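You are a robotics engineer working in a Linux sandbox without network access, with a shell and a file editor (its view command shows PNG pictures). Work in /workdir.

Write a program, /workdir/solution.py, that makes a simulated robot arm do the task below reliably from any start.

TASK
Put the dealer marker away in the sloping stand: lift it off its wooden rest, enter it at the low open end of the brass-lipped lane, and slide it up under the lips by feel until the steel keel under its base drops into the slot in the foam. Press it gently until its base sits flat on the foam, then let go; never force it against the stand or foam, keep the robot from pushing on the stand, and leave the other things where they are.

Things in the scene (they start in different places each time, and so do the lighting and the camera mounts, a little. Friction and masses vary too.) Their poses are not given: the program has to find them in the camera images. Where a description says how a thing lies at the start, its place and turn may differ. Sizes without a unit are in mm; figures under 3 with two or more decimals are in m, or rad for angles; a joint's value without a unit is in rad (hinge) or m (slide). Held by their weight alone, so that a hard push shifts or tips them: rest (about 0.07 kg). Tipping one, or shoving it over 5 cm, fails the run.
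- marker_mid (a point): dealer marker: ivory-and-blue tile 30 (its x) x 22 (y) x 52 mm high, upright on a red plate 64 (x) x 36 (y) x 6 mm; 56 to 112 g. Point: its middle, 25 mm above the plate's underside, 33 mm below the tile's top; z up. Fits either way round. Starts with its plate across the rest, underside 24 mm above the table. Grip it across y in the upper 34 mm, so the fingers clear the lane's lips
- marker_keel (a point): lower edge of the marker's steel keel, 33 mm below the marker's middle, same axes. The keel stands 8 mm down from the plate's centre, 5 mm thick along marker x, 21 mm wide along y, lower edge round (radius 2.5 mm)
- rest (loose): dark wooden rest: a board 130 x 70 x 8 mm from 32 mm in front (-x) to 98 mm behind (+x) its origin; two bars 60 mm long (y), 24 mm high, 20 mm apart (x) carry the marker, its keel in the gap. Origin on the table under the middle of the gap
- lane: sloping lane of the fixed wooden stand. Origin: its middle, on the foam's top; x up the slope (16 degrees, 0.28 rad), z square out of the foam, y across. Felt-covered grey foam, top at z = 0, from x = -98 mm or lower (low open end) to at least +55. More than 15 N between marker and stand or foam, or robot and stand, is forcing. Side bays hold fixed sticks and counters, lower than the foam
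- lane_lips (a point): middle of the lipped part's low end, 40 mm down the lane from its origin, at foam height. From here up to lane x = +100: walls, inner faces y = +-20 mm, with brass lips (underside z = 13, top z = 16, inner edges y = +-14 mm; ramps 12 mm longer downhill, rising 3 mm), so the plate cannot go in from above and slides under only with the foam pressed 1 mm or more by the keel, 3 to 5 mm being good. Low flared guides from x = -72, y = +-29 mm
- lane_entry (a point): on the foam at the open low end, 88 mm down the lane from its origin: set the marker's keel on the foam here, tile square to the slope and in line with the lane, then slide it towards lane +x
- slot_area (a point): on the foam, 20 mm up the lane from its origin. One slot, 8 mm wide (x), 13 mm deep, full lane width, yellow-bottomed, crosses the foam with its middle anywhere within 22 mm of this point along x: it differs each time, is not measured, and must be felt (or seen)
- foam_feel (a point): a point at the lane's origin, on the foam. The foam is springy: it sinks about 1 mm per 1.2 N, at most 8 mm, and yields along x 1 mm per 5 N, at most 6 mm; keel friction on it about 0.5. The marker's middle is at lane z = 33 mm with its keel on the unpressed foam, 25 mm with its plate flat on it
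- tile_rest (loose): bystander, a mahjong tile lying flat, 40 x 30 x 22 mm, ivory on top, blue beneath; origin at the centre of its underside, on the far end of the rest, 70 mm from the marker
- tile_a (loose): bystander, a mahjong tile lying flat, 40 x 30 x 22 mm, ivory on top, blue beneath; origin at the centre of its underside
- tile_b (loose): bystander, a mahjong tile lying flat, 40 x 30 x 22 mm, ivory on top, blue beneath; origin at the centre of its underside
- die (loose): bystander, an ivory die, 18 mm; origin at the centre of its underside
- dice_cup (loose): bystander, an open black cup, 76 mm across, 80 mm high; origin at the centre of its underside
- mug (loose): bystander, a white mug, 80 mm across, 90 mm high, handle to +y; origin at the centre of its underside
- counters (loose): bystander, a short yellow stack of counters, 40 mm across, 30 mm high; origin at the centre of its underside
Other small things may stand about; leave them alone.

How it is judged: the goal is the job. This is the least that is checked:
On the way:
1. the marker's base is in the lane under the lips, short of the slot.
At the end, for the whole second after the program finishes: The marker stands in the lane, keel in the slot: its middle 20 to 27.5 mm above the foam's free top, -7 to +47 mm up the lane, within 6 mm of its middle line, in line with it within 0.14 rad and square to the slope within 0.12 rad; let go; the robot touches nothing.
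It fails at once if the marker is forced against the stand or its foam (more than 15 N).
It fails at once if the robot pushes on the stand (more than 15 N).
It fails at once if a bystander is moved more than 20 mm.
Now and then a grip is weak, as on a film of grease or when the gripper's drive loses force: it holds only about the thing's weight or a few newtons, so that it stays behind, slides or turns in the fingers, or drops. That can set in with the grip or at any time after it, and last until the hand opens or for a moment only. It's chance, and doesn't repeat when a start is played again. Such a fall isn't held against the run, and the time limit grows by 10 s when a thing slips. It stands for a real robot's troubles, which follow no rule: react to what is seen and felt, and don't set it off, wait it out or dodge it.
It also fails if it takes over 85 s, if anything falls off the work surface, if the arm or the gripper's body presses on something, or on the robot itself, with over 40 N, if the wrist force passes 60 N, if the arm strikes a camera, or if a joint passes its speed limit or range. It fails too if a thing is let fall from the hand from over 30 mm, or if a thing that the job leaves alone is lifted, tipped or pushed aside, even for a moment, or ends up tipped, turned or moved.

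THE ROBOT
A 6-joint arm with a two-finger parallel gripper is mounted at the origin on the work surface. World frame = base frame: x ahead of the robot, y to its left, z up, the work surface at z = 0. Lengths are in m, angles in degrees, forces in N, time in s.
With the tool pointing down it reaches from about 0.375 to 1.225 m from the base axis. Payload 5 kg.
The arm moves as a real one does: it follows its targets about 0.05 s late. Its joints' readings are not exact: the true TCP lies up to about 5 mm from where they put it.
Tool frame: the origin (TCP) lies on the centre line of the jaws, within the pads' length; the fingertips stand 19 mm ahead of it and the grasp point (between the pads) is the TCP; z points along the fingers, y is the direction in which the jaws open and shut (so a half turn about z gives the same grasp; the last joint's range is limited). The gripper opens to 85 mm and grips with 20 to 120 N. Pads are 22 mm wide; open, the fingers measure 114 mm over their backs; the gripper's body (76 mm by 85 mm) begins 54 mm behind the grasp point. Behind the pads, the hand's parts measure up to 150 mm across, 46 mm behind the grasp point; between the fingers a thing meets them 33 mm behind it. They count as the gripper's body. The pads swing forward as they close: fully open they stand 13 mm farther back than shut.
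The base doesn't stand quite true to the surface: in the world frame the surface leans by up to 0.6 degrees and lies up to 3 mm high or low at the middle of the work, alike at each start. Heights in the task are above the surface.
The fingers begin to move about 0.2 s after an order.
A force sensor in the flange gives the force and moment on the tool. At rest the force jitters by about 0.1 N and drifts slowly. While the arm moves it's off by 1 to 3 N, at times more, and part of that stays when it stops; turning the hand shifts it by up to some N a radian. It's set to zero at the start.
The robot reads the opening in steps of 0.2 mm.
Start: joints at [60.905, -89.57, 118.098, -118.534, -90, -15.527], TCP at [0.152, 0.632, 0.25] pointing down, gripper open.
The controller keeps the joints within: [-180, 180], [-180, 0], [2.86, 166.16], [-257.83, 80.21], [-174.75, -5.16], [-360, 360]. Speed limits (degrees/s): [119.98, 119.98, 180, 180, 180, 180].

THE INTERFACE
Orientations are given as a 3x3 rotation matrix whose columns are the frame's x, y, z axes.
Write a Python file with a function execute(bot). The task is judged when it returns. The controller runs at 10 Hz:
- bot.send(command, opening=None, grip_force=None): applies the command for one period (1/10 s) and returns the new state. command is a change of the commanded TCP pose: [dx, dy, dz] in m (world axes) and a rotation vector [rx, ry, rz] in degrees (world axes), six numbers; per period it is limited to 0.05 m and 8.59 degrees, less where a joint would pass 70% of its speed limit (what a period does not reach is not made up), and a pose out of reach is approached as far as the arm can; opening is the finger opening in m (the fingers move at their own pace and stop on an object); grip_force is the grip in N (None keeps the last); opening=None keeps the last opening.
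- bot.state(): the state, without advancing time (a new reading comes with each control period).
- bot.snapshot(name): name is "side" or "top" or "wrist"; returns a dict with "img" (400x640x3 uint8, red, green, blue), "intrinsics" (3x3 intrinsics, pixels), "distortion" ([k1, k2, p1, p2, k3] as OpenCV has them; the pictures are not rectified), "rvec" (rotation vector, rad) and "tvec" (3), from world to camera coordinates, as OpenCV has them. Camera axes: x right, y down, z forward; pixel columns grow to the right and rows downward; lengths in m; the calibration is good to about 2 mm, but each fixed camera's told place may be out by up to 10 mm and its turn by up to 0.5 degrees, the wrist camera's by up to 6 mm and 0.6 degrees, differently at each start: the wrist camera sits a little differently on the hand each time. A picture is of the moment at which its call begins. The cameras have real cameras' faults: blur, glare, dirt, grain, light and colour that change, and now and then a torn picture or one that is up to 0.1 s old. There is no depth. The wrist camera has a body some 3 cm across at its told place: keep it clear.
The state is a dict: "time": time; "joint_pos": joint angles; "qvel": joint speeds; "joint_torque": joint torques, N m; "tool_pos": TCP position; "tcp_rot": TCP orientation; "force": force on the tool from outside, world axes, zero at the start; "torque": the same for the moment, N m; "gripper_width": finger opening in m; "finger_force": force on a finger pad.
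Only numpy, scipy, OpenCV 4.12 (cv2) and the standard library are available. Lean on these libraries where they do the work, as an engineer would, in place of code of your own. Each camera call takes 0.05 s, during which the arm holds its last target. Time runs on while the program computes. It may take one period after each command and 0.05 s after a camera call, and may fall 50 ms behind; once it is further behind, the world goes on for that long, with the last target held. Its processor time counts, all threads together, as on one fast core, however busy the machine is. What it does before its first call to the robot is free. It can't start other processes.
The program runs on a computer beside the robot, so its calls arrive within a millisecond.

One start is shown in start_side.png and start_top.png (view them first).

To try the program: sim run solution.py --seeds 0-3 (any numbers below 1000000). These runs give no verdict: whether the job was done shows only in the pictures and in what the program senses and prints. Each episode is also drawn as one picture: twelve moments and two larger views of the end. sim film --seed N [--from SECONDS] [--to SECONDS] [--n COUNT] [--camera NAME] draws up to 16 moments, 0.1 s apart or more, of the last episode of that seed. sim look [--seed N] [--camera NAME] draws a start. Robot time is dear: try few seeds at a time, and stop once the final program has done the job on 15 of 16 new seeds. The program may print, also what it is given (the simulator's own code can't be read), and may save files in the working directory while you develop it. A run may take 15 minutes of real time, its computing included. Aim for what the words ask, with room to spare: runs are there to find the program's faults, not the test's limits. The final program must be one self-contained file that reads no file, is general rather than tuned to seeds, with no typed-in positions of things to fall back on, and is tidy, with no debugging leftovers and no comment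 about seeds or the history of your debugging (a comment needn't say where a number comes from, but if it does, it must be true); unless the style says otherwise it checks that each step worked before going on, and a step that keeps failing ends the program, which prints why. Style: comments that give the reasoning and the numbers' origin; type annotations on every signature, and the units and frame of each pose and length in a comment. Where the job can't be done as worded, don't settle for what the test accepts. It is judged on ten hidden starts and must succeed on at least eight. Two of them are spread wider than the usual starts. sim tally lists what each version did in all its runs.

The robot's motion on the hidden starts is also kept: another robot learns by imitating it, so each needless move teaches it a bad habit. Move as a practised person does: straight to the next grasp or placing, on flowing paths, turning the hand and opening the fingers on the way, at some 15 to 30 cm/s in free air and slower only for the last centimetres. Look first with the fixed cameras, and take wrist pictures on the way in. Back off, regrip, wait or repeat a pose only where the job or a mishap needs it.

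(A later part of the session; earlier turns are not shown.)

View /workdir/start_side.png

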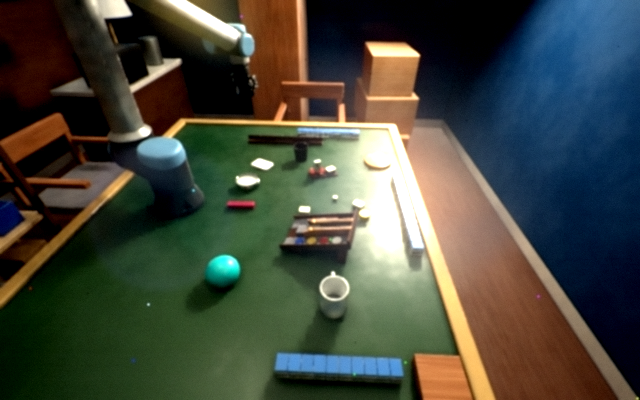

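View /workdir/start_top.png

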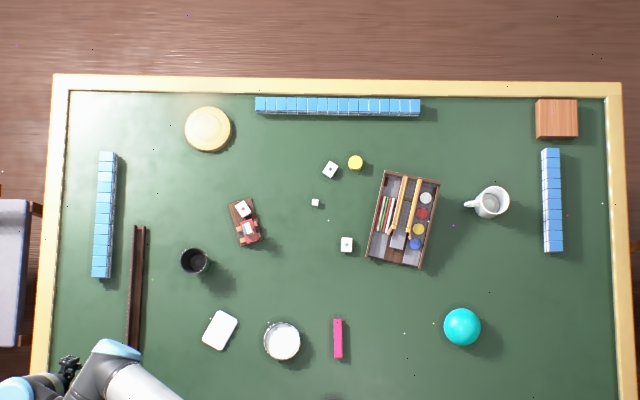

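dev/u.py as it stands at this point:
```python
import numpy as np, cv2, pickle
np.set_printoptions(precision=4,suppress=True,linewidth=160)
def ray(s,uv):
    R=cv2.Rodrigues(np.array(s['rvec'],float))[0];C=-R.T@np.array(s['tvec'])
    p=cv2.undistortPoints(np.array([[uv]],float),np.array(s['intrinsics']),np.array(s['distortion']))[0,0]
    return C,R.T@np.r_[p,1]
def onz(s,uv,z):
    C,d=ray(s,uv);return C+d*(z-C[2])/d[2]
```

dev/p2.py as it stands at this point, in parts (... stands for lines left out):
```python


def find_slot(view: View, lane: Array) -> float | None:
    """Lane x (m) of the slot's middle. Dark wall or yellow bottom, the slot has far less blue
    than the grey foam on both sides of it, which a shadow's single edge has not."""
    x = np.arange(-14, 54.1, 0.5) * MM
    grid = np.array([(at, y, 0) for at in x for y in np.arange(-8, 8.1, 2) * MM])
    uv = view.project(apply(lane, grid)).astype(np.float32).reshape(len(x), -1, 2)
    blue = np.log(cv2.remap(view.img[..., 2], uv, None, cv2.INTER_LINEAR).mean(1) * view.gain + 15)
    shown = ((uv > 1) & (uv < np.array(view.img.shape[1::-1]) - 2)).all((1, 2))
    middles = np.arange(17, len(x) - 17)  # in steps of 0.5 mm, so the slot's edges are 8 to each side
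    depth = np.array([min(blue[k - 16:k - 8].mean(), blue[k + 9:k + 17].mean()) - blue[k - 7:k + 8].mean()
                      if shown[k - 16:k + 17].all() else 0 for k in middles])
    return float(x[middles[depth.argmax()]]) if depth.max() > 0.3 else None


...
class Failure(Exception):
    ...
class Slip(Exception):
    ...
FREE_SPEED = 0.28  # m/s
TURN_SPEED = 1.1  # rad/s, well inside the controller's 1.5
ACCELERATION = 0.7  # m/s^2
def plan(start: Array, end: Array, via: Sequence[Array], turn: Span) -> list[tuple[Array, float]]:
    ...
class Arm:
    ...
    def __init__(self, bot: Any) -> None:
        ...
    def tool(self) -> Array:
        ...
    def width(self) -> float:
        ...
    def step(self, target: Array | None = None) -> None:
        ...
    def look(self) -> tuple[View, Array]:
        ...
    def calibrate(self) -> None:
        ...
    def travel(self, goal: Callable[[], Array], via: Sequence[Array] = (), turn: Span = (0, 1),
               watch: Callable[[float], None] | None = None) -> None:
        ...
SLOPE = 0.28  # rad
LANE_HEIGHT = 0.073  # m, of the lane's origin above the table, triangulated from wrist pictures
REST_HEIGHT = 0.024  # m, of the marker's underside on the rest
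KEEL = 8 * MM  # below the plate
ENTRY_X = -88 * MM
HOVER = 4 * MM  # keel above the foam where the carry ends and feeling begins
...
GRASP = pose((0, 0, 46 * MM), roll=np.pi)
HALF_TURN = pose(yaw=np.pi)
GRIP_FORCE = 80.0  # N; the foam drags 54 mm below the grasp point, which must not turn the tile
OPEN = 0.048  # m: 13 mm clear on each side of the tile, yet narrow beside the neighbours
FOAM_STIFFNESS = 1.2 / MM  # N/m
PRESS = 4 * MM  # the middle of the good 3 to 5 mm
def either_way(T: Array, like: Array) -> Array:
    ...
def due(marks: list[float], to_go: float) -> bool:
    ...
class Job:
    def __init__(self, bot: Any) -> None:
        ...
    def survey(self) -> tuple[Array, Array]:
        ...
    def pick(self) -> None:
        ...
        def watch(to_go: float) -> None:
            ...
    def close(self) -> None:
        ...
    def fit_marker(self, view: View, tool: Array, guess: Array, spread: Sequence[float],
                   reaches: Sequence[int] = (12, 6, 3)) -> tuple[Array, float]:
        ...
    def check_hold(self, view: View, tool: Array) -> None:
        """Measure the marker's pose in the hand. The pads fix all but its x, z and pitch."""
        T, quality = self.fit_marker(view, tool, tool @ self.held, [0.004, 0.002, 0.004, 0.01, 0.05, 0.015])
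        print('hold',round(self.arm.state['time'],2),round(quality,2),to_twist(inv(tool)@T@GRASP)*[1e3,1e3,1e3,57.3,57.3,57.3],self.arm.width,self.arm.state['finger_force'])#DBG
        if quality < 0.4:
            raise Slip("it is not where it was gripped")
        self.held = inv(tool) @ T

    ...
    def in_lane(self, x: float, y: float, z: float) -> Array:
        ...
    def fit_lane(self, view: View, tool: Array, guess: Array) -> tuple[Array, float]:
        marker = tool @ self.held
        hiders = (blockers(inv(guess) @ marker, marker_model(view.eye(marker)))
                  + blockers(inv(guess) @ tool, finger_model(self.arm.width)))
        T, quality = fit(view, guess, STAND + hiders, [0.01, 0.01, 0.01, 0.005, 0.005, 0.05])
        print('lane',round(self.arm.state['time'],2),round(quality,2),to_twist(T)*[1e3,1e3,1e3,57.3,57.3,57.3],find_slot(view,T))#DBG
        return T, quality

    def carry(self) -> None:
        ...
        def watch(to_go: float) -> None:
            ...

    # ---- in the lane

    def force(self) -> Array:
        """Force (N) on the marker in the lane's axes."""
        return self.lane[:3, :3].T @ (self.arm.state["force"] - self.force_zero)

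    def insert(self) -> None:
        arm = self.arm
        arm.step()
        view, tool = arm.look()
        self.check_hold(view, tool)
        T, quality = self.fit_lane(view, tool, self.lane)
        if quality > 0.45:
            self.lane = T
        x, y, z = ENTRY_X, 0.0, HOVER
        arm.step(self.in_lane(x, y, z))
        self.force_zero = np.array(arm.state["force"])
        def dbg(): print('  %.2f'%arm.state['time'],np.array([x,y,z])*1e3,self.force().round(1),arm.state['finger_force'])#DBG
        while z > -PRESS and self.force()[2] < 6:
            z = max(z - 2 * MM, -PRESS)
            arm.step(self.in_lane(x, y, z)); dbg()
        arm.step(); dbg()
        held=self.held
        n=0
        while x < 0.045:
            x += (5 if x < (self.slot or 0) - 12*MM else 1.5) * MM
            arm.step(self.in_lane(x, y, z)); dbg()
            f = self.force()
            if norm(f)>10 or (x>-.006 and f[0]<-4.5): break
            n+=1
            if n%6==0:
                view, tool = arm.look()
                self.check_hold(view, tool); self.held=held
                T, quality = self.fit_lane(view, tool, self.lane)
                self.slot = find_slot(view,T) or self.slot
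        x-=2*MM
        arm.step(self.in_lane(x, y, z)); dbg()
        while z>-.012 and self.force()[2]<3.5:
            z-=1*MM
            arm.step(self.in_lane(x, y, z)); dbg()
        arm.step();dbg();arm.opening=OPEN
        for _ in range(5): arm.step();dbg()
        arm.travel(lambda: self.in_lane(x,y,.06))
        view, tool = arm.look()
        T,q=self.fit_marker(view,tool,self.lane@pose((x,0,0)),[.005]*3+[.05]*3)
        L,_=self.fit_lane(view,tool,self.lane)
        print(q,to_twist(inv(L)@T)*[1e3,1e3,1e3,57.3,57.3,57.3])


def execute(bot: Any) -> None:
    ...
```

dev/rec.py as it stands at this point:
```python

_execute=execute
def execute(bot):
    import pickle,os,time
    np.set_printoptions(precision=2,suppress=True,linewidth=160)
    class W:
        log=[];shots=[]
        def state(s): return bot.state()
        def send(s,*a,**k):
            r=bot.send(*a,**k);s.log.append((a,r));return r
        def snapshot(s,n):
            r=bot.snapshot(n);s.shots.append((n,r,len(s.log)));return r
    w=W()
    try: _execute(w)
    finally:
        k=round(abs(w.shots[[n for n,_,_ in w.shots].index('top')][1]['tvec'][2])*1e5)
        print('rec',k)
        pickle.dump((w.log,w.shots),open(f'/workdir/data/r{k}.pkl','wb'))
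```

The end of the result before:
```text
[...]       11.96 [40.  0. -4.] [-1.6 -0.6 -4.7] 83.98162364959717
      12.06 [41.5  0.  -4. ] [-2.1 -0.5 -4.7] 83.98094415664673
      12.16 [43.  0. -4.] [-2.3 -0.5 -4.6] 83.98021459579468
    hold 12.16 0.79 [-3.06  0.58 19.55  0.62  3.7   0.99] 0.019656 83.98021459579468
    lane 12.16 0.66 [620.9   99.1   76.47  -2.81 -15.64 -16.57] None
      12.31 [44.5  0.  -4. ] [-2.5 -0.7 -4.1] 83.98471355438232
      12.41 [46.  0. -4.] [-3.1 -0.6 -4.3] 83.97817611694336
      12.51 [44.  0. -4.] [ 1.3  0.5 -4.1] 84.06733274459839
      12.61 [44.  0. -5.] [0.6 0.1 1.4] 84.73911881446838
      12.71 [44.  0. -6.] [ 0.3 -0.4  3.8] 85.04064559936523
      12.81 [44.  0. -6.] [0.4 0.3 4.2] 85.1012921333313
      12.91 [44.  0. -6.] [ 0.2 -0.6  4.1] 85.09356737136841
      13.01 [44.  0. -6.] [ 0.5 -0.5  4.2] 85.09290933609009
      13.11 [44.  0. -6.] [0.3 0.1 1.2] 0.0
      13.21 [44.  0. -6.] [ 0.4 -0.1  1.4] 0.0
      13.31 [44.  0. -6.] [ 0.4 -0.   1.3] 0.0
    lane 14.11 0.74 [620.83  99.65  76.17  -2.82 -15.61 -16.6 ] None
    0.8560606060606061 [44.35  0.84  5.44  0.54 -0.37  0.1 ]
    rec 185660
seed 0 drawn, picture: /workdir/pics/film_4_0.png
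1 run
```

```bash
cd /workdir/dev; python3 -c "
from u import *
l,sh=pickle.load(open('../data/r185660.pkl','rb'))
for a,s in l[:72]: print(round(s['time'],2),a[1],s['tool_pos'],round(s['gripper_width'],4),round(s['finger_force'],1),s['force'].round(1))
I=[s['img'][...,::-1] for n,s,k in sh if n=='wrist'];print(len(I))
cv2.imwrite('m.png',np.vstack([np.hstack([I[j] for j in r]) for r in ((4,5),(6,10),(12,13),(14,-1))]))"
```

View /workdir/dev/m.png

View /workdir/pics/film_4_0.png

```text
0.41 0.048 [0.1542 0.629  0.2502] 0.0854 0.0 [-0.9  0.2  0.4]
0.51 0.048 [0.1578 0.6228 0.2499] 0.0854 0.0 [-0.6  0.7 -0.4]
0.61 0.048 [0.1642 0.6118 0.2495] 0.0731 0.0 [-0.9  0.9  0.3]
0.71 0.048 [0.1748 0.5937 0.2488] 0.059 0.0 [-1.6 -0.   0.4]
0.81 0.048 [0.1879 0.5712 0.2478] 0.0482 0.0 [-1.1 -0.2 -0.3]
0.91 0.048 [0.2018 0.5471 0.2467] 0.048 0.0 [ 0.3 -0.6 -1.2]
1.01 0.048 [0.2158 0.523  0.2456] 0.048 0.0 [ 1.6  0.6 -0.7]
1.11 0.048 [0.2298 0.4989 0.2445] 0.048 0.0 [ 1.5  0.6 -0.4]
1.21 0.048 [0.2438 0.4748 0.2433] 0.048 0.0 [ 2.7  1.1 -0.6]
1.31 0.048 [0.2578 0.4508 0.2421] 0.048 0.0 [-0.1  0.4 -0.7]
1.41 0.048 [0.2717 0.4267 0.2409] 0.048 0.0 [ 2.3  0.9 -0.8]
1.51 0.048 [0.2857 0.4026 0.2396] 0.048 0.0 [ 4.  -0.2 -0.7]
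1.61 0.048 [0.2997 0.3786 0.2383] 0.048 0.0 [3.5 0.7 0.8]
1.71 0.048 [0.3136 0.3545 0.2369] 0.048 0.0 [ 4.7 -0.9 -0.3]
1.81 0.048 [0.3276 0.3305 0.2356] 0.048 0.0 [ 3.9 -1.  -1. ]
1.91 0.048 [0.3416 0.3064 0.234 ] 0.048 0.0 [ 5.4 -2.7  0. ]
2.01 0.048 [0.3555 0.2824 0.2325] 0.048 0.0 [ 5.8 -3.2  0.1]
2.11 0.048 [0.3695 0.2583 0.2309] 0.048 0.0 [ 5.5 -2.6  0.1]
2.21 0.048 [0.3834 0.2343 0.2293] 0.048 0.0 [ 3.5 -3.5  0.1]
2.31 0.048 [0.3974 0.2102 0.2275] 0.048 0.0 [ 6.1 -2.7  1.4]
2.41 0.048 [0.4113 0.1862 0.2257] 0.048 0.0 [ 7.4 -4.4 -0.6]
2.51 0.048 [0.4253 0.1622 0.2238] 0.048 0.0 [ 5.4 -5.9 -1.2]
2.61 0.048 [0.4392 0.1381 0.2217] 0.048 0.0 [ 6.7 -5.7 -0.6]
2.71 0.048 [0.4531 0.1141 0.2195] 0.048 0.0 [ 6.8 -4.7 -1.3]
2.81 0.048 [0.4671 0.0901 0.2171] 0.048 0.0 [ 7.5 -6.1 -0.6]
2.91 0.048 [0.481  0.0661 0.2146] 0.048 0.0 [ 7.9 -7.2 -0.4]
3.01 0.048 [0.4949 0.0421 0.2117] 0.048 0.0 [ 5.4 -8.3  0.3]
3.11 0.048 [0.5088 0.0182 0.2085] 0.048 0.0 [ 8.5 -5.2 -0.2]
3.21 0.048 [ 0.5226 -0.0057  0.2048] 0.048 0.0 [ 6.8 -7.7 -0.1]
3.31 0.048 [ 0.5365 -0.0295  0.2004] 0.048 0.0 [ 8.4 -8.1 -0.4]
3.46 0.048 [ 0.5502 -0.0518  0.1959] 0.048 0.0 [ 6.5 -5.4  0.6]
3.56 0.048 [ 0.563  -0.0707  0.1914] 0.048 0.0 [ 8.1 -8.8 -0.4]
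3.66 0.048 [ 0.5713 -0.0834  0.1846] 0.048 0.0 [ 7.  -7.8 -0.6]
3.81 0.048 [ 0.575  -0.0891  0.1757] 0.048 0.0 [ 7.6 -7.5  0.1]
3.91 0.048 [ 0.576  -0.0906  0.1622] 0.048 0.0 [ 8.4 -7.1 -0.2]
4.01 0.048 [ 0.5761 -0.0907  0.1421] 0.048 0.0 [ 7.6 -6.3  0.2]
4.16 0.048 [ 0.5761 -0.0906  0.1212] 0.048 0.0 [ 8.  -9.5  0.9]
4.26 0.048 [ 0.5756 -0.0905  0.105 ] 0.048 0.0 [ 7.9 -8.3  0.3]
4.41 0.048 [ 0.5758 -0.0907  0.0938] 0.048 0.0 [ 6.9 -6.4  0.7]
4.51 0.048 [ 0.5755 -0.0908  0.0854] 0.048 0.0 [ 7.5 -7.4 -0.2]
4.61 0.0 [ 0.5754 -0.0909  0.0795] 0.048 0.0 [ 7.1 -6.9  0.2]
4.71 0.0 [ 0.5753 -0.0909  0.0758] 0.048 0.0 [ 7.1 -7.4  0.4]
4.81 0.0 [ 0.5753 -0.0909  0.0745] 0.0348 0.0 [ 7.  -7.4 -0.3]
4.91 0.0 [ 0.5755 -0.091   0.0747] 0.0208 79.9 [ 6.4 -7.3 10.8]
5.01 0.0 [ 0.5756 -0.0911  0.0749] 0.0208 78.4 [ 7.8 -7.4  1.8]
5.11 0.0 [ 0.5753 -0.0909  0.0764] 0.0208 78.2 [ 6.4 -7.4 -1.5]
5.21 0.0 [ 0.5751 -0.0908  0.0833] 0.0217 11.1 [ 7.3 -8.1 -2.1]
5.31 0.0 [ 0.5751 -0.0907  0.0974] 0.0219 8.5 [ 8.  -8.1 -3. ]
5.41 0.0 [ 0.575  -0.0901  0.1181] 0.0219 8.1 [ 6.5 -6.2 -2.9]
5.56 0.0 [ 0.5741 -0.0875  0.14  ] 0.0219 6.2 [ 7.4 -7.2 -1.1]
5.66 0.0 [ 0.5727 -0.0819  0.1564] 0.0197 84.5 [ 8.2 -7.4 -0.1]
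5.76 0.0 [ 0.5694 -0.0711  0.1656] 0.0197 84.6 [ 7.8 -8.8 -0.3]
5.86 0.0 [ 0.5642 -0.0533  0.1699] 0.0197 84.6 [ 8.1 -9.2 -0.1]
5.96 0.0 [ 0.557  -0.0291  0.171 ] 0.0197 84.6 [ 9.1 -8.6  0.8]
6.06 0.0 [ 0.5489 -0.0022  0.1709] 0.0197 84.6 [ 8.8 -9.   0.3]
6.16 0.0 [0.5408 0.0248 0.1708] 0.0197 84.6 [ 6.6 -9.9  1.4]
6.26 0.0 [0.5328 0.0516 0.1708] 0.0197 84.6 [  5.9 -11.8   1.6]
6.41 0.0 [0.5238 0.0776 0.1733] 0.0197 84.6 [  8.2 -12.3   1.5]
6.51 0.0 [0.5142 0.1006 0.1761] 0.0197 84.6 [  4.6 -11.7   1.2]
6.66 0.0 [0.5087 0.1174 0.1761] 0.0197 84.6 [  8.7 -11.7   2.1]
6.76 0.0 [0.5076 0.127  0.1721] 0.0197 84.6 [  6.6 -11.3   2.6]
6.86 0.0 [0.5095 0.1312 0.1621] 0.0197 84.6 [  7.4 -11.3   3.4]
7.01 0.0 [0.5126 0.132  0.1493] 0.0197 84.6 [  6.8 -11.5   2.9]
7.11 0.0 [0.516  0.1314 0.1397] 0.0197 84.6 [  6.7 -10.4   2.1]
7.26 0.0 [0.5187 0.1308 0.1331] 0.0197 84.6 [  6.7 -10.7   1.5]
7.36 0.0 [0.5212 0.1303 0.129 ] 0.0197 84.6 [  7.4 -11.4   1.7]
7.46 0.0 [0.5227 0.1299 0.1264] 0.0197 84.6 [  7.  -10.9   1.4]
7.56 0.0 [0.5234 0.1298 0.1257] 0.0197 84.6 [  7.7 -11.1   1.4]
7.66 0.0 [0.5234 0.1299 0.1257] 0.0197 84.6 [  7.5 -10.7   1.4]
7.81 0.0 [0.5238 0.1298 0.1264] 0.0197 84.6 [  7.5 -10.8   0.7]
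7.91 0.0 [0.5253 0.1297 0.1268] 0.0197 84.6 [  7.5 -10.7   1.9]
8.01 0.0 [0.5256 0.1295 0.1247] 0.0197 84.6 [  6.9 -11.4   1.4]
18
```

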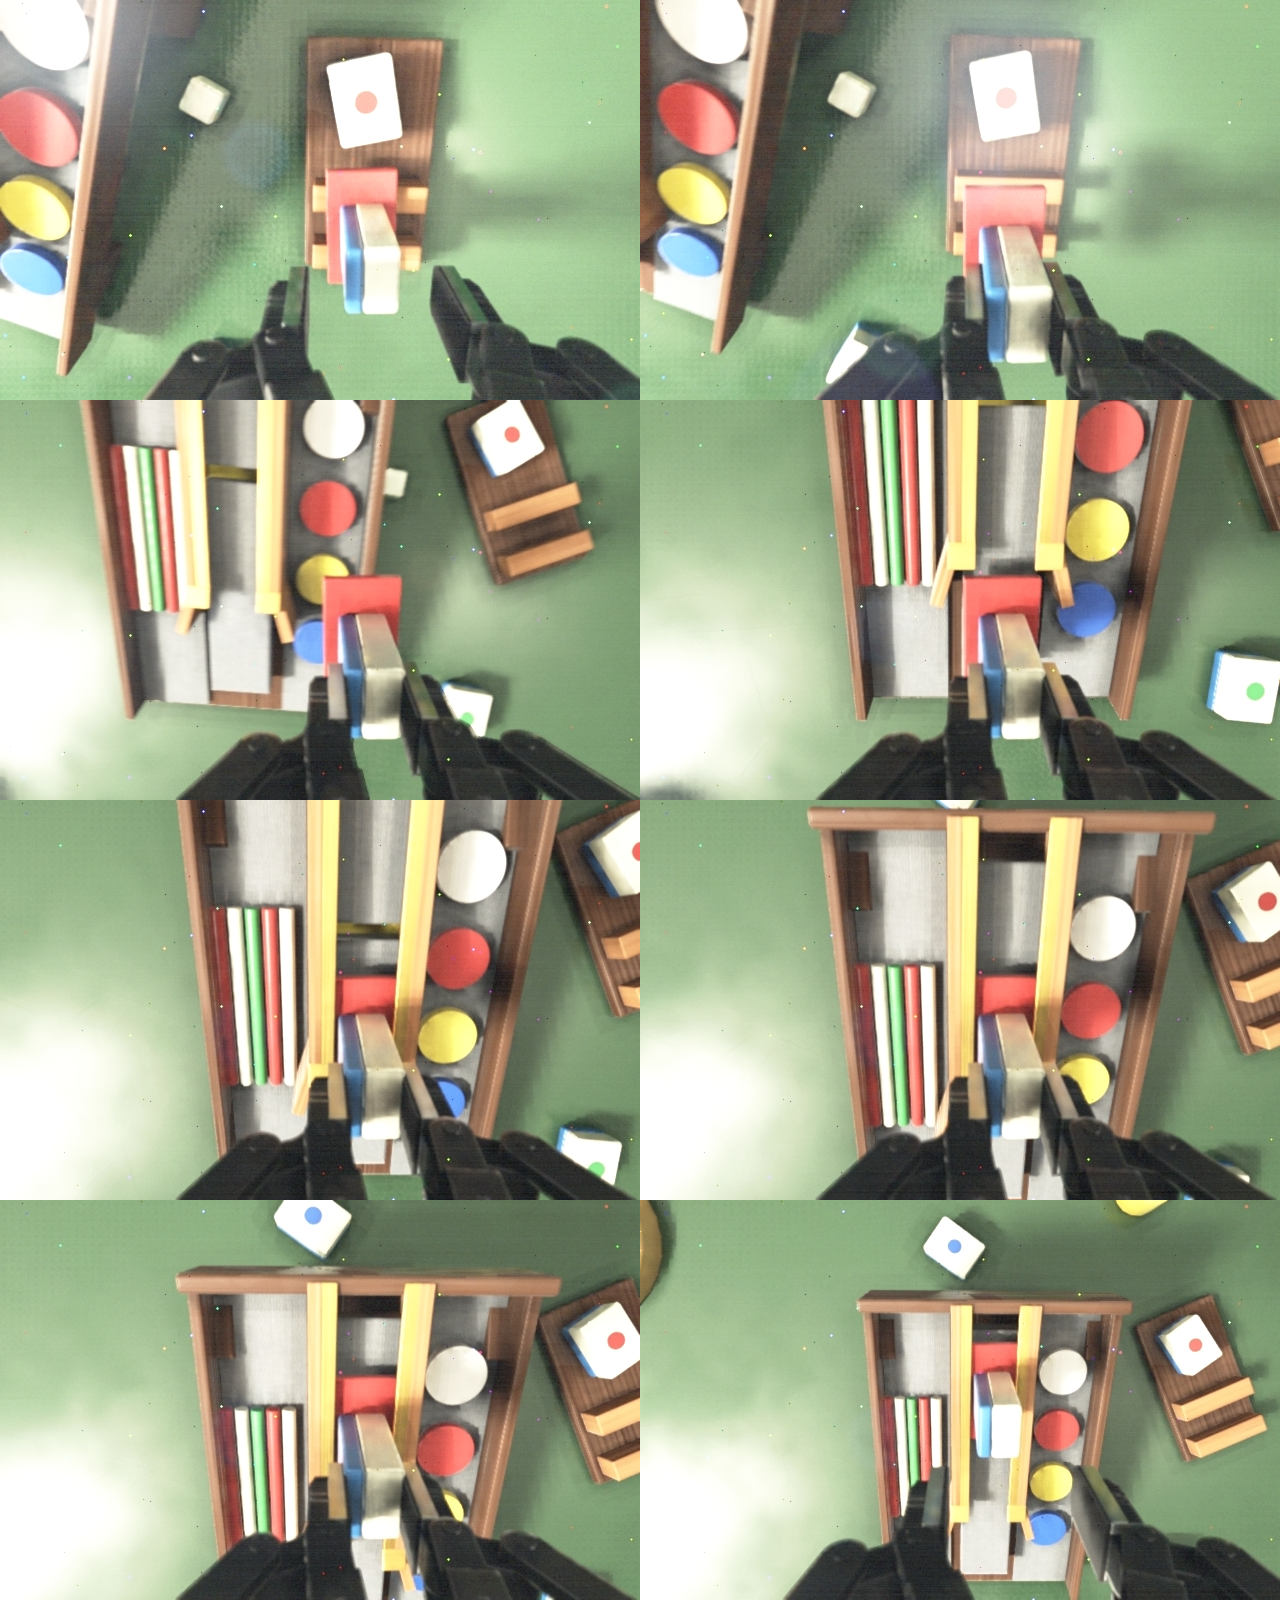

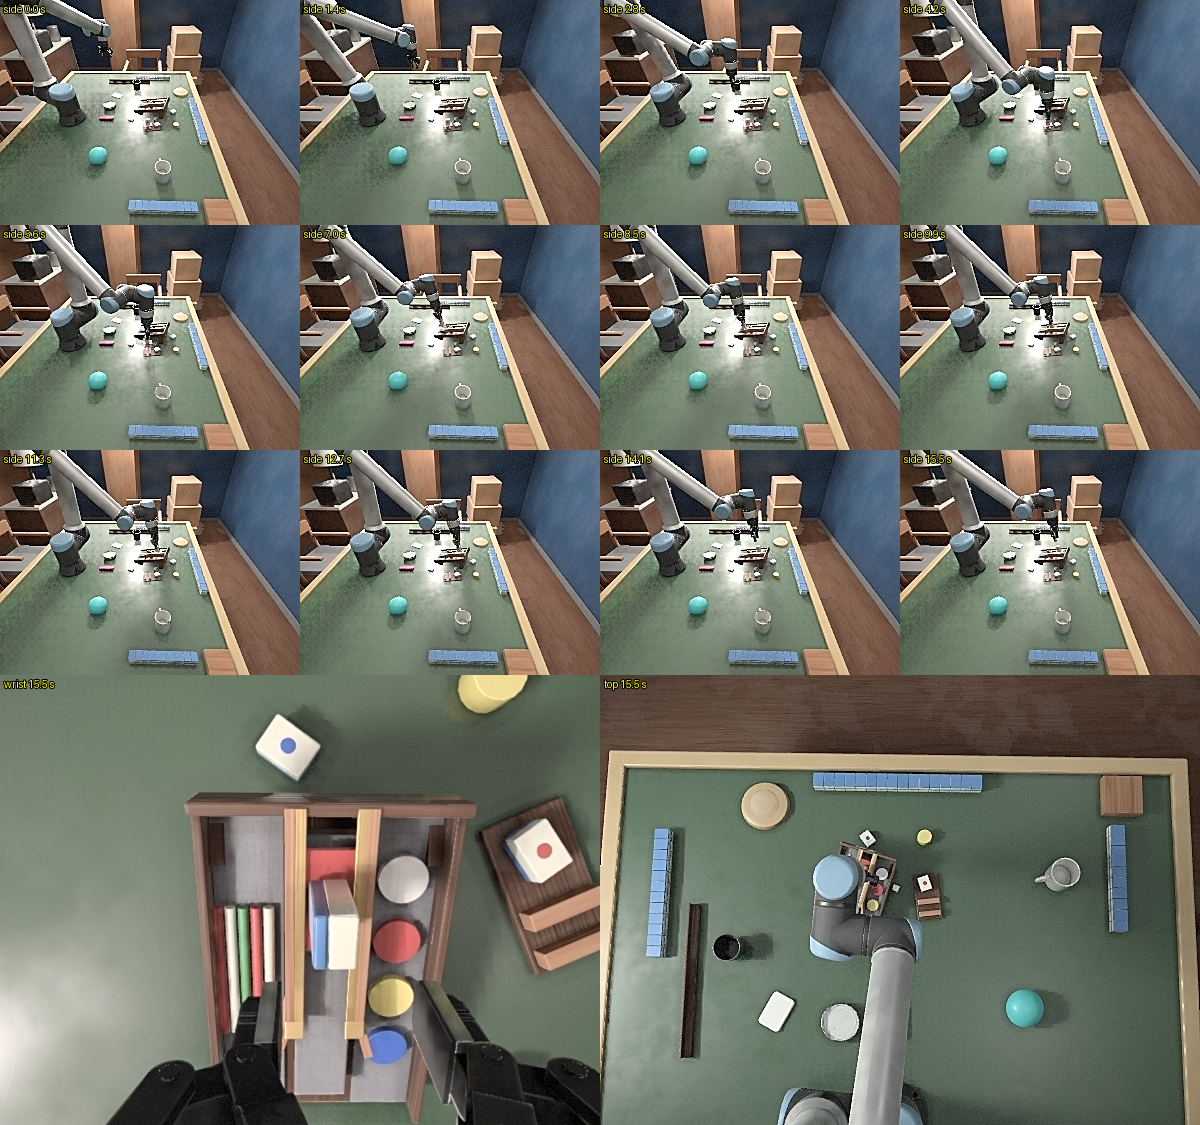

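```bash
cd /workdir/dev; python3 - <<'E'
s=open('p2.py').read()
s=s.replace("def find_slot(view: View, lane: Array) -> float | None:","def find_slot(view: View, lane: Array, hidden_to: float) -> float | None:")
s=s.replace("- 2)).all((1, 2))\n","- 2)).all((1, 2)) & (x > hidden_to)\n")
s=s.replace(",find_slot(view,T))#DBG",")#DBG")
s=s.replace('''        self.held = inv(tool) @ T
''','''        moved = to_twist(inv(tool @ self.held) @ T)
        if norm(moved[:3]) > 4 * MM or abs(moved[4]) > 0.1:
            print('SLIPPED')#DBG
            self.held = inv(tool) @ T
''')
a=s.index("    def insert(");b=s.index("def execute")
s=s[:a]+'''    def keel(self) -> Array:
        """The held marker's keel in the lane's frame, m."""
        return apply(inv(self.lane) @ self.arm.tool() @ self.held, -KEEL * UP)

    def insert(self) -> None:
        arm = self.arm
        view, tool = arm.look()
        self.check_hold(view, tool)
        T, quality = self.fit_lane(view, tool, self.lane)
        if quality > 0.45:
            self.lane = T
        x, y, z = ENTRY_X, 0.0, HOVER
        arm.step(self.in_lane(x, y, z))
        self.force_zero = np.array(arm.state["force"])
        def dbg(): print('  %.2f'%arm.state['time'],np.array([x,y,z,foam])*1e3,self.force().round(1),round(arm.state['finger_force']),round(arm.width*1e3,1))#DBG
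        foam=0
        while True:
            z = max(z - 2 * MM, foam-PRESS) if self.force()[2]>1.5 else z-2*MM
            arm.step(self.in_lane(x, y, z)); dbg()
            if self.force()[2]>1.5: foam=self.keel()[2]+self.force()[2]/FOAM_STIFFNESS
            if self.force()[2]>3.8: break
            if z<-.009: raise Slip('no foam')
        n=0;slots=[];v=0
        while x < 0.047:
            slot=np.median(slots) if slots else 0
            v=min(v+2*MM,5*MM,max(1.5*MM,.5*(slot-4*MM-x)))
            x += v; z=foam-PRESS
            arm.step(self.in_lane(x, y, z)); dbg()
            f = self.force()
            if x<slot-6*MM: foam+=.25*(self.keel()[2]+f[2]/FOAM_STIFFNESS-foam)
            elif f[2]<1.5 or f[0]<-6: break
            if norm(f)>11: raise Failure('jam')
            n+=1
            if n%6==0 and x<slot-15*MM:
                view, tool = arm.look()
                self.check_hold(view, tool)
                T, quality = self.fit_lane(view, tool, self.lane)
                sl = find_slot(view,T,x+36*MM);print('slot',sl)
                if sl is not None: slots.append(sl)
        while z>foam-.013 and (self.force()[2]<2.5):
            z-=1.5*MM
            arm.step(self.in_lane(x, y, z)); dbg()
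        arm.step();dbg();arm.opening=OPEN
        for _ in range(4): arm.step();dbg()
        arm.travel(lambda: self.in_lane(x,y,.06))
        view, tool = arm.look()
        T,q=self.fit_marker(view,tool,self.lane@pose((x,0,0)),[.005]*3+[.05]*3)
        L,_=self.fit_lane(view,tool,self.lane)
        print('END',q,to_twist(inv(L)@T)*[1e3,1e3,1e3,57.3,57.3,57.3])


'''+s[b:]
open('p2.py','w').write(s)
E
cat p1.py p2.py rec.py > run.py; cd ..; sim run dev/run.py --seeds 1-4
```

```text
seed 1: ran (13.8 s, 0.2 s of it while the program computed)
  peaks (forces smoothed over 0.04 s; joint_speed as a share of its limit): {'wrist_N': 6.85, 'joint_speed': 0.37}
  printed:
    calib 0.851063829787234 [-4.44 -3.45 -0.71]
    top 0.7951197624206543 0.7491354942321777 [ 0.58  0.33  0.02  0.    0.   -0.35] [ 0.63 -0.16  0.07  0.04 -0.28  0.26]
    pick 0.148 0.9 [588.55 310.79  24.05  -0.23   0.   -17.65]
    pick 0.11 0.96 [587.6  311.21  24.37  -0.23  -0.   -17.29]
    pick 0.056 0.96 [586.94 311.39  23.64  -0.1    0.03 -17.27]
    pick 0.023 0.95 [587.17 311.35  24.19  -0.15   0.05 -17.24]
    hold 4.4 0.94 [ 0.3  -0.    0.16  0.05 -0.54 -0.06] 0.020979 78.22793126106262
    hold 6.35 0.9 [ 0.74  0.15 -0.05  0.28 -0.61 -0.23] 0.020979 78.20737481117249
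    lane 6.35 0.85 [ 641.44 -179.96   75.96    1.73  -15.92   14.96]
    hold 6.6 0.93 [ 0.69  0.18  0.01  0.26 -0.7  -0.3 ] 0.020979 78.230459690094
    lane 6.6 0.85 [ 641.39 -179.78   75.37    1.52  -15.86   14.81]
    hold 6.95 0.91 [ 0.95  0.11 -0.29  0.23 -0.83 -0.13] 0.020979 78.2314932346344
    lane 6.95 0.87 [ 641.3  -179.01   75.21    1.41  -15.8    14.96]
    hold 7.2 0.93 [ 0.84  0.12 -0.23  0.25 -0.79 -0.17] 0.020979 78.23123216629028
    lane 7.2 0.82 [ 641.29 -178.98   75.45    1.43  -15.77   15.05]
    hold 7.55 0.91 [ 0.63  0.14 -0.07  0.23 -0.8  -0.19] 0.020979 78.23243021965027
    lane 7.55 0.79 [ 641.31 -179.03   75.79    1.36  -15.71   15.07]
      7.80 [-88.   0.   2.   0.] [-0.   0.2  1.2] 78 21.0
      7.90 [-88.   0.   0.   0.] [-0.1  0.1  0.3] 78 21.0
      8.00 [-88.   0.  -2.   0.] [0.1 0.4 2.5] 78 21.0
      8.10 [-88.     0.    -2.94   1.06] [-0.2  0.5  3.7] 78 21.0
      8.20 [-88.     0.    -3.42   0.58] [0.  1.7 6. ] 79 21.0
      8.30 [-86.     0.    -2.12   1.88] [-1.6  0.4  3.8] 79 21.0
      8.40 [-82.     0.    -2.48   1.52] [-1.2  0.1  3.1] 79 21.0
      8.50 [-77.     0.    -2.77   1.23] [-1.7  0.2  3. ] 79 21.0
      8.60 [-72.    0.   -3.1   0.9] [-2.7  1.3  3.5] 79 21.0
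      8.70 [-67.     0.    -3.32   0.68] [-4.1  0.1  5.6] 79 21.0
      8.80 [-62.     0.    -3.11   0.89] [-4.2  0.1  5.1] 79 21.0
    hold 8.8 0.91 [-0.82  0.28  1.29  0.14  0.65 -0.19] 0.020979 78.99579405784607
    lane 8.8 0.72 [ 641.56 -178.92   76.02    1.35  -15.7    15.07]
    slot 0.0175
      8.95 [-57.     0.    -3.05   0.95] [-3.7  0.4  4.3] 79 21.0
      9.05 [-52.     0.    -3.15   0.85] [-2.6 -0.1  4.2] 79 21.0
      9.15 [-47.     0.    -3.25   0.75] [-3.1 -0.   5.8] 79 21.0
      9.25 [-42.   0.  -3.   1.] [-2.6  0.4  4.6] 79 21.0
      9.35 [-37.     0.    -3.05   0.95] [-3.2 -0.   4.4] 79 21.0
      9.45 [-32.    0.   -3.1   0.9] [-3.1  0.4  4.4] 79 21.0
    hold 9.45 0.92 [-0.65  0.3   1.28  0.11  0.31 -0.19] 0.020979 78.97121071815491
    lane 9.45 0.8 [ 641.48 -178.96   76.06    1.4   -15.64   15.32]
    slot 0.0175
      9.60 [-27.     0.    -3.15   0.85] [-3.   0.8  5. ] 79 21.0
      9.70 [-22.     0.    -3.09   0.91] [-2.5  0.1  4.7] 79 21.0
      9.80 [-17.     0.    -3.09   0.91] [-3.2 -0.2  5.4] 79 21.0
      9.90 [-12.     0.    -2.96   1.04] [-3.3  0.1  4. ] 79 21.0
      10.00 [-7.    0.   -3.13  0.87] [-2.5  0.3  3.7] 79 21.0
      10.10 [-2.    0.   -3.33  0.67] [-2.4  0.1  4.1] 79 21.0
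    hold 10.1 0.92 [-0.7   0.28  1.29  0.09  0.4  -0.18] 0.020979 78.97234797477722
    lane 10.1 0.83 [ 641.13 -179.02   75.85    1.34  -15.73   15.23]
    slot None
      10.25 [ 3.    0.   -3.42  0.58] [-3.  0.  5.] 79 21.0
      10.35 [ 8.    0.   -3.36  0.64] [-3.1 -0.4  5. ] 79 21.0
      10.45 [10.75  0.   -3.31  0.69] [-1.8  0.4  5.2] 79 21.0
      10.55 [12.25  0.   -3.2   0.8 ] [-0.1  0.2  1.3] 79 21.0
      10.65 [12.25  0.   -4.7   0.8 ] [1.5 0.3 2.3] 79 21.0
      10.75 [12.25  0.   -6.2   0.8 ] [3.8 0.4 1.3] 79 21.0
      10.85 [12.25  0.   -7.7   0.8 ] [3.7 0.8 1.5] 79 21.0
      10.95 [12.25  0.   -9.2   0.8 ] [4.2 0.7 1.8] 78 21.0
      11.05 [ 12.25   0.   -10.7    0.8 ] [3.6 1.3 3.8] 79 21.0
      11.15 [ 12.25   0.   -10.7    0.8 ] [3.6 1.3 3.7] 79 21.0
      11.25 [ 12.25   0.   -10.7    0.8 ] [3.6 1.4 4.1] 79 21.0
      11.35 [ 12.25   0.   -10.7    0.8 ] [3.7 1.2 3.7] 79 21.0
      11.45 [ 12.25   0.   -10.7    0.8 ] [0.2 0.1 0.3] 0 34.2
      11.55 [ 12.25   0.   -10.7    0.8 ] [0.6 0.2 0.5] 0 47.6
    lane 12.45 0.82 [ 640.79 -178.99   75.01    1.33  -15.72   15.24]
    END 0.9699248120300752 [13.87 -0.24 -1.15  0.45  0.08  0.13]
    rec 183392
seed 2: ran (14.96 s, 0.16 s of it while the program computed)
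  peaks (forces smoothed over 0.04 s; joint_speed as a share of its limit): {'wrist_N': 7.59, 'joint_speed': 0.33}
  printed:
    calib 0.4842105263157895 [-0.89 -2.26 -7.56]
    calib 0.47368421052631576 [-1.01 -2.25 -7.54]
    calib 0.47368421052631576 [-1.1  -2.2  -7.43]
    The fingertips do not show clearly; using the wrist camera's told place.
    top 0.8334495425224304 0.7497521638870239 [ 0.56 -0.19  0.02  0.    0.   -0.63] [ 0.56  0.3   0.07 -0.04 -0.28 -0.26]
    pick 0.166 0.82 [ 543.42 -191.53   24.64   -0.49    0.23  -37.99]
    pick 0.105 0.88 [ 543.43 -190.37   24.89   -0.74    0.34  -37.89]
    pick 0.055 0.92 [ 543.4  -189.81   24.92   -0.86    0.47  -37.84]
    pick 0.023 0.85 [ 543.09 -189.48   24.33   -0.67    0.35  -37.94]
    hold 5.76 0.74 [ 0.32  2.01 -0.73  0.2  -2.05  0.31] 0.020979 78.17089676856995
    hold 7.71 0.72 [ 1.8   1.35 -1.41 -0.02 -2.2   0.32] 0.020979 78.15525412559509
    lane 7.71 0.66 [553.47 297.8   71.22  -2.64 -15.85 -13.63]
    hold 7.96 0.69 [ 1.24  1.35 -0.76 -0.13 -1.53  0.11] 0.020979 78.20237517356873
    lane 7.96 0.73 [553.54 297.08  72.29  -2.82 -15.84 -13.84]
    hold 8.31 0.79 [ 0.67  1.29 -0.59 -0.23 -0.96  0.11] 0.020979 78.20753931999207
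    lane 8.31 0.82 [553.64 296.09  72.47  -3.06 -15.68 -14.31]
    hold 8.56 0.72 [ 1.06  1.37 -0.71 -0.15 -1.23  0.14] 0.020979 78.20749640464783
    lane 8.56 0.83 [553.78 295.99  72.62  -3.08 -15.65 -14.45]
    hold 8.91 0.74 [ 1.22  1.46 -0.66 -0.05 -1.92  0.21] 0.020979 78.20705652236938
    lane 8.91 0.82 [553.79 296.    73.11  -3.2  -15.55 -14.6 ]
      9.16 [-88.   0.   2.   0.] [ 0.2 -0.2 -0.6] 78 21.0
      9.26 [-88.   0.   0.   0.] [-0.1  0.4 -0.7] 78 21.0
      9.36 [-88.   0.  -2.   0.] [0.2 0.3 1.2] 78 21.0
      9.46 [-88.   0.  -4.   0.] [-0.1  0.3  3.2] 78 21.0
      9.56 [-88.     0.    -4.42  -0.42] [-0.7 -0.7  5. ] 79 21.0
      9.66 [-86.     0.    -4.04  -0.04] [-1.4 -0.2  4.2] 79 21.0
      9.76 [-82.     0.    -4.22  -0.22] [-2.6 -0.4  3.5] 79 21.0
      9.86 [-77.     0.    -4.46  -0.46] [-4.   0.1  5.6] 79 21.0
      9.96 [-72.     0.    -4.25  -0.25] [-4.9 -0.6  5.9] 79 21.0
      10.06 [-67.     0.    -4.05  -0.05] [-3.3  0.7  5. ] 79 21.0
      10.16 [-62.     0.    -4.05  -0.05] [-2.9  0.9  3.5] 79 21.0
    hold 10.16 0.63 [ 0.67  1.57  0.39 -0.01 -1.49  0.21] 0.020979 78.87521982192993
    lane 10.16 0.76 [553.89 296.15  73.22  -3.28 -15.53 -14.51]
    slot 0.0285
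      10.31 [-57.     0.    -4.32  -0.32] [-3.1  0.6  4.5] 79 21.0
      10.41 [-52.     0.    -4.34  -0.34] [-4.7  0.3  6.4] 79 21.0
      10.51 [-47.     0.    -4.01  -0.01] [-4.   0.7  4.7] 79 21.0
      10.61 [-42.     0.    -4.07  -0.07] [-2.7  0.2  3.3] 79 21.0
      10.71 [-37.     0.    -4.36  -0.36] [-2.9  1.5  4.8] 79 21.0
      10.81 [-32.     0.    -4.32  -0.32] [-4.3  0.6  5.8] 79 21.0
    hold 10.81 0.61 [-0.71  2.08  1.93 -0.05 -0.32  0.17] 0.020979 78.91420841217041
    lane 10.81 0.76 [553.87 296.16  73.19  -3.26 -15.55 -14.35]
    slot 0.029500000000000002
      10.96 [-27.     0.    -4.12  -0.12] [-3.4  0.2  4.8] 79 21.0
      11.06 [-22.     0.    -4.14  -0.14] [-3.3  0.4  4.6] 79 21.0
      11.16 [-17.     0.    -4.18  -0.18] [-3.4  1.1  4.7] 79 21.0
      11.26 [-12.    0.   -4.2  -0.2] [-3.3  1.   4.5] 79 21.0
      11.36 [-7.    0.   -4.24 -0.24] [-3.9  0.2  4.1] 79 21.0
      11.46 [-2.    0.   -4.38 -0.38] [-3.8  1.2  5. ] 79 21.0
    hold 11.46 0.56 [-0.8   2.04  1.44 -0.03  0.08  0.15] 0.020979 78.9013159275055
    lane 11.46 0.78 [553.49 296.27  72.83  -3.24 -15.57 -14.38]
    slot None
      11.61 [ 3.    0.   -4.31 -0.31] [-4.4  1.9  4.4] 79 21.0
      11.71 [ 8.   0.  -4.4 -0.4] [-3.5  1.4  4.8] 79 21.0
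      11.81 [13.    0.   -4.38 -0.38] [-3.   1.3  5.1] 79 21.0
      11.91 [18.   0.  -4.3 -0.3] [-3.4  2.1  4.6] 79 21.0
      12.01 [21.5   0.   -4.33 -0.33] [-2.9  1.5  4.8] 79 21.0
      12.11 [23.25  0.   -4.3  -0.3 ] [-1.4  2.3  0.6] 79 21.0
      12.21 [23.25  0.   -5.8  -0.3 ] [1.1 1.8 2.2] 79 21.0
      12.31 [23.25  0.   -7.3  -0.3 ] [3.6 1.6 2.7] 79 21.0
      12.41 [23.25  0.   -7.3  -0.3 ] [3.7 2.1 1.4] 79 21.0
      12.51 [23.25  0.   -7.3  -0.3 ] [4.3 1.6 1. ] 79 21.0
      12.61 [23.25  0.   -7.3  -0.3 ] [4.3 1.5 0.4] 79 21.0
      12.71 [23.25  0.   -7.3  -0.3 ] [ 0.4 -0.2  1. ] 0 34.2
      12.81 [23.25  0.   -7.3  -0.3 ] [ 0.2 -0.   0.9] 0 47.6
    lane 13.61 0.82 [553.21 296.13  72.61  -3.25 -15.47 -14.43]
    END 0.7803030303030303 [25.74 -3.54 -1.99 -1.58  0.18  0.03]
    rec 184057
seed 3: ran (10.14 s, 0.24 s of it while the program computed)
  peaks (forces smoothed over 0.04 s; joint_speed as a share of its limit): {'wrist_N': 9.34, 'joint_speed': 0.38}
  printed:
    calib 0.5196078431372549 [ 2.51 -1.84 -8.04]
    calib 0.48514851485148514 [ 2.48 -1.83 -8.01]
    calib 0.6326530612244898 [-1.67  0.78 -2.31]
    top 0.7988306879997253 0.7732275128364563 [ 0.64  0.09  0.02  0.    0.   -0.16] [ 0.52 -0.24  0.07  0.01 -0.28  0.07]
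    pick 0.144 0.92 [646.77  96.84  25.95  -0.09   0.09 -12.68]
    pick 0.108 0.68 [646.19  96.65  25.88   0.04   0.08 -11.01]
    pick 0.056 0.93 [645.31  97.31  23.71  -0.04   0.28 -12.34]
    pick 0.023 0.84 [645.32  97.09  23.63   0.25   0.28 -12.64]
    hold 5.14 0.73 [ 1.73  0.53 -1.81  0.82 -3.03 -0.07] 0.021924000000000003 10.439982265233994
    hold 6.69 0.77 [ 1.91 -0.12 -1.17  0.55 -1.55  0.05] 0.021924000000000003 10.390845984220505
    lane 6.69 0.86 [ 522.83 -227.79   77.58    0.33  -16.03    2.08]
    hold 6.94 0.77 [-0.8   0.11  0.32  0.65 -2.82 -0.27] 0.021924000000000003 9.895604699850082
    lane 6.94 0.84 [ 522.58 -227.84   76.79   -0.07  -15.99    2.14]
    hold 7.29 0.83 [-0.21  0.1   1.05  0.59 -5.9  -0.13] 0.021924000000000003 9.716044664382935
    SLIPPED
    lane 7.29 0.88 [ 522.88 -227.12   76.04   -0.41  -15.86    2.33]
    hold 7.54 0.84 [ 0.29  0.26  1.07  0.73 -6.98 -0.13] 0.021924000000000003 10.294607430696487
    lane 7.54 0.84 [ 522.99 -227.15   76.49   -0.5   -15.88    2.53]
    hold 7.99 0.82 [ 0.72  0.12  0.56  0.64 -7.45 -0.03] 0.021924000000000003 10.298969149589539
    lane 7.99 0.84 [ 523.05 -227.39   76.8    -0.62  -15.83    2.53]
      8.24 [-88.   0.   2.   0.] [-0.1 -0.  -0.4] 10 21.9
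      8.34 [-88.   0.   0.   0.] [ 0.1 -0.4  0.3] 10 21.9
      8.44 [-88.   0.  -2.   0.] [0.4 0.3 1.6] 11 21.9
      8.54 [-88.     0.    -3.72   0.28] [ 0.1 -0.   1.4] 11 21.9
      8.64 [-88.     0.    -5.72   0.28] [-0.1  0.6  1.7] 12 21.9
      8.74 [-88.     0.    -7.35  -3.35] [0.1 0.8 1.6] 13 21.9
      8.84 [-88.     0.    -9.24  -5.24] [-0.4  0.7  2.9] 84 21.0
    Stopped: no foam.
    rec 188427
seed 4: ran (14.87 s, 0.17 s of it while the program computed)
  peaks (forces smoothed over 0.04 s; joint_speed as a share of its limit): {'wrist_N': 8.28, 'joint_speed': 0.35}
  printed:
    calib 0.504950495049505 [ 3.73 -2.28 -2.18]
    calib 0.5148514851485149 [ 3.73 -2.28 -2.17]
    calib 0.504950495049505 [ 3.73 -2.28 -2.18]
    The fingertips do not show clearly; using the wrist camera's told place.
    top 0.7792531847953796 0.7502560019493103 [ 0.51 -0.12  0.02  0.    0.    0.23] [ 0.57  0.28  0.07 -0.04 -0.28 -0.26]
    pick 0.166 0.96 [ 515.57 -123.95   22.32   -0.21    0.22    8.37]
    pick 0.106 0.93 [ 515.06 -123.72   22.83   -0.15    0.4     8.39]
    pick 0.054 0.93 [ 515.1  -123.74   22.81   -0.17    0.5     8.91]
    pick 0.023 0.86 [ 514.92 -123.89   21.67   -0.18    0.58    8.62]
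    hold 5.47 0.84 [ 0.66  0.09  0.73 -0.19 -0.83 -0.15] 0.020979 78.16386580467224
    hold 7.02 0.8 [ 1.38  0.12 -0.15 -0.18 -1.98  0.01] 0.020979 78.09580206871033
    lane 7.02 0.8 [581.97 272.74  69.99  -2.86 -15.81 -13.48]
    hold 7.27 0.77 [ 1.07  0.21  0.91 -0.18 -1.8   0.17] 0.020979 78.17702651023865
    lane 7.27 0.66 [582.94 272.32  69.65  -2.9  -15.8  -14.03]
    hold 7.62 0.78 [ 0.56  0.17  1.16 -0.26 -1.01  0.22] 0.020979 78.19461107254028
    lane 7.62 0.78 [583.12 271.32  70.05  -2.97 -15.68 -14.22]
    hold 7.87 0.78 [ 0.53  0.32  1.91 -0.31 -1.37  0.22] 0.020979 78.19480061531067
    lane 7.87 0.81 [583.23 271.08  70.19  -3.04 -15.65 -14.3 ]
    hold 8.22 0.78 [ 0.72  0.27  0.58 -0.33 -1.4  -0.11] 0.020979 78.19410681724548
    lane 8.22 0.79 [583.27 270.98  70.36  -3.05 -15.57 -14.36]
      8.47 [-88.   0.   2.   0.] [-0.5  0.1  0.5] 78 21.0
      8.57 [-88.   0.   0.   0.] [-0.3 -0.5  0.7] 78 21.0
      8.67 [-88.   0.  -2.   0.] [ 0.3 -0.6  2.6] 78 21.0
      8.77 [-88.    0.   -2.9   1.1] [-1.4 -1.7  9.6] 79 21.0
      8.87 [-86.     0.     1.63   5.63] [-1.1 -0.8  1.4] 79 21.0
      8.97 [-82.     0.     0.35   4.35] [ 0.6 -0.3  0.7] 79 21.0
      9.07 [-77.     0.    -0.31   3.69] [-0.9 -0.5  1.8] 79 21.0
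      9.17 [-72.     0.    -0.84   3.16] [-1.3 -0.8  3.5] 79 21.0
      9.27 [-67.     0.    -1.05   2.95] [-0.8 -0.9  2.2] 79 21.0
      9.37 [-62.     0.    -1.57   2.43] [-1.4 -0.5  3.1] 79 21.0
    hold 9.37 0.74 [ 0.85  0.14  0.36 -0.39 -1.59  0.27] 0.020979 78.67891788482666
    lane 9.37 0.75 [583.27 270.78  70.38  -3.11 -15.55 -14.32]
    slot None
      9.52 [-57.     0.    -1.85   2.15] [-1.4 -0.8  3.3] 79 21.0
      9.62 [-52.     0.    -2.14   1.86] [-2.4 -1.1  5. ] 79 21.0
      9.72 [-47.     0.    -2.06   1.94] [-3.7 -0.5  5.9] 79 21.0
      9.82 [-42.     0.    -1.84   2.16] [-2.4 -1.1  4.2] 79 21.0
      9.92 [-37.     0.    -1.99   2.01] [-2.6 -1.1  4.5] 79 21.0
      10.02 [-32.     0.    -2.02   1.98] [-3.4 -1.2  4.6] 79 21.0
    hold 10.02 0.75 [ 0.39  0.32  1.19 -0.4  -1.34  0.32] 0.020979 78.72011303901672
    lane 10.02 0.78 [583.24 270.52  70.26  -3.08 -15.54 -14.21]
    slot 0.0395
      10.17 [-27.     0.    -2.06   1.94] [-3.2 -0.8  5.4] 79 21.0
      10.27 [-22.     0.    -1.92   2.08] [-3.5 -0.4  4.4] 79 21.0
      10.37 [-17.     0.    -2.02   1.98] [-3.2 -0.6  4.2] 79 21.0
      10.47 [-12.     0.    -2.13   1.87] [-3.3 -1.   5.3] 79 21.0
      10.57 [-7.    0.   -2.01  1.99] [-3.  -0.4  4.6] 79 21.0
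      10.67 [-2.    0.   -2.06  1.94] [-3.1 -0.9  4.8] 79 21.0
    hold 10.67 0.68 [ 0.48  0.32  1.22 -0.41 -1.54  0.25] 0.020979 78.71631860733032
    lane 10.67 0.8 [582.89 270.38  70.06  -3.03 -15.6  -14.23]
    slot 0.0425
      10.82 [ 3.    0.   -2.05  1.95] [-3.3 -0.8  4.3] 79 21.0
      10.92 [ 8.    0.   -2.16  1.84] [-3.3 -0.   4.5] 79 21.0
      11.02 [13.   0.  -2.2  1.8] [-3.  -0.3  5.4] 79 21.0
      11.12 [18.    0.   -2.08  1.92] [-3.4 -0.8  5.3] 79 21.0
      11.22 [23.    0.   -1.98  2.02] [-3.  -0.7  4.9] 79 21.0
      11.32 [28.    0.   -1.97  2.03] [-3.3 -0.6  3.9] 79 21.0
      11.42 [32.5   0.   -2.16  1.84] [-3.3 -0.5  4.4] 79 21.0
      11.52 [34.75  0.   -2.21  1.79] [-0.2 -0.1  2.1] 79 21.0
      11.62 [36.25  0.   -2.75  1.25] [-1.1 -0.5  1.7] 79 21.0
      11.72 [37.75  0.   -2.75  1.25] [ 0.1 -0.  -0.7] 79 21.0
      11.82 [37.75  0.   -4.25  1.25] [ 0.4 -0.6 -0.2] 79 21.0
      11.92 [37.75  0.   -5.75  1.25] [ 0.  -0.6  0.4] 79 21.0
      12.02 [37.75  0.   -7.25  1.25] [ 0.3 -0.7  1.4] 79 21.0
      12.12 [37.75  0.   -8.75  1.25] [-0.  -0.9  2.7] 79 21.0
      12.22 [37.75  0.   -8.75  1.25] [-0.3 -0.6  3.6] 79 21.0
      12.32 [37.75  0.   -8.75  1.25] [-0.7 -0.9  3.7] 79 21.0
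      12.42 [37.75  0.   -8.75  1.25] [-0.5 -1.1  3.6] 79 21.0
      12.52 [37.75  0.   -8.75  1.25] [ 0.2 -0.2  0.5] 0 34.4
      12.62 [37.75  0.   -8.75  1.25] [ 0.5 -0.   0.8] 0 47.6
    lane 13.52 0.87 [582.13 270.4   69.74  -3.08 -15.47 -14.27]
    END 0.706766917293233 [36.94  0.71 -0.7   0.46  0.8  -0.84]
    rec 185548
seed 1 drawn, picture: /workdir/pics/film_8_1.png
seed 2 drawn, picture: /workdir/pics/film_8_2.png
seed 3 drawn, picture: /workdir/pics/film_8_3.png
seed 4 drawn, picture: /workdir/pics/film_8_4.png
4 run
```

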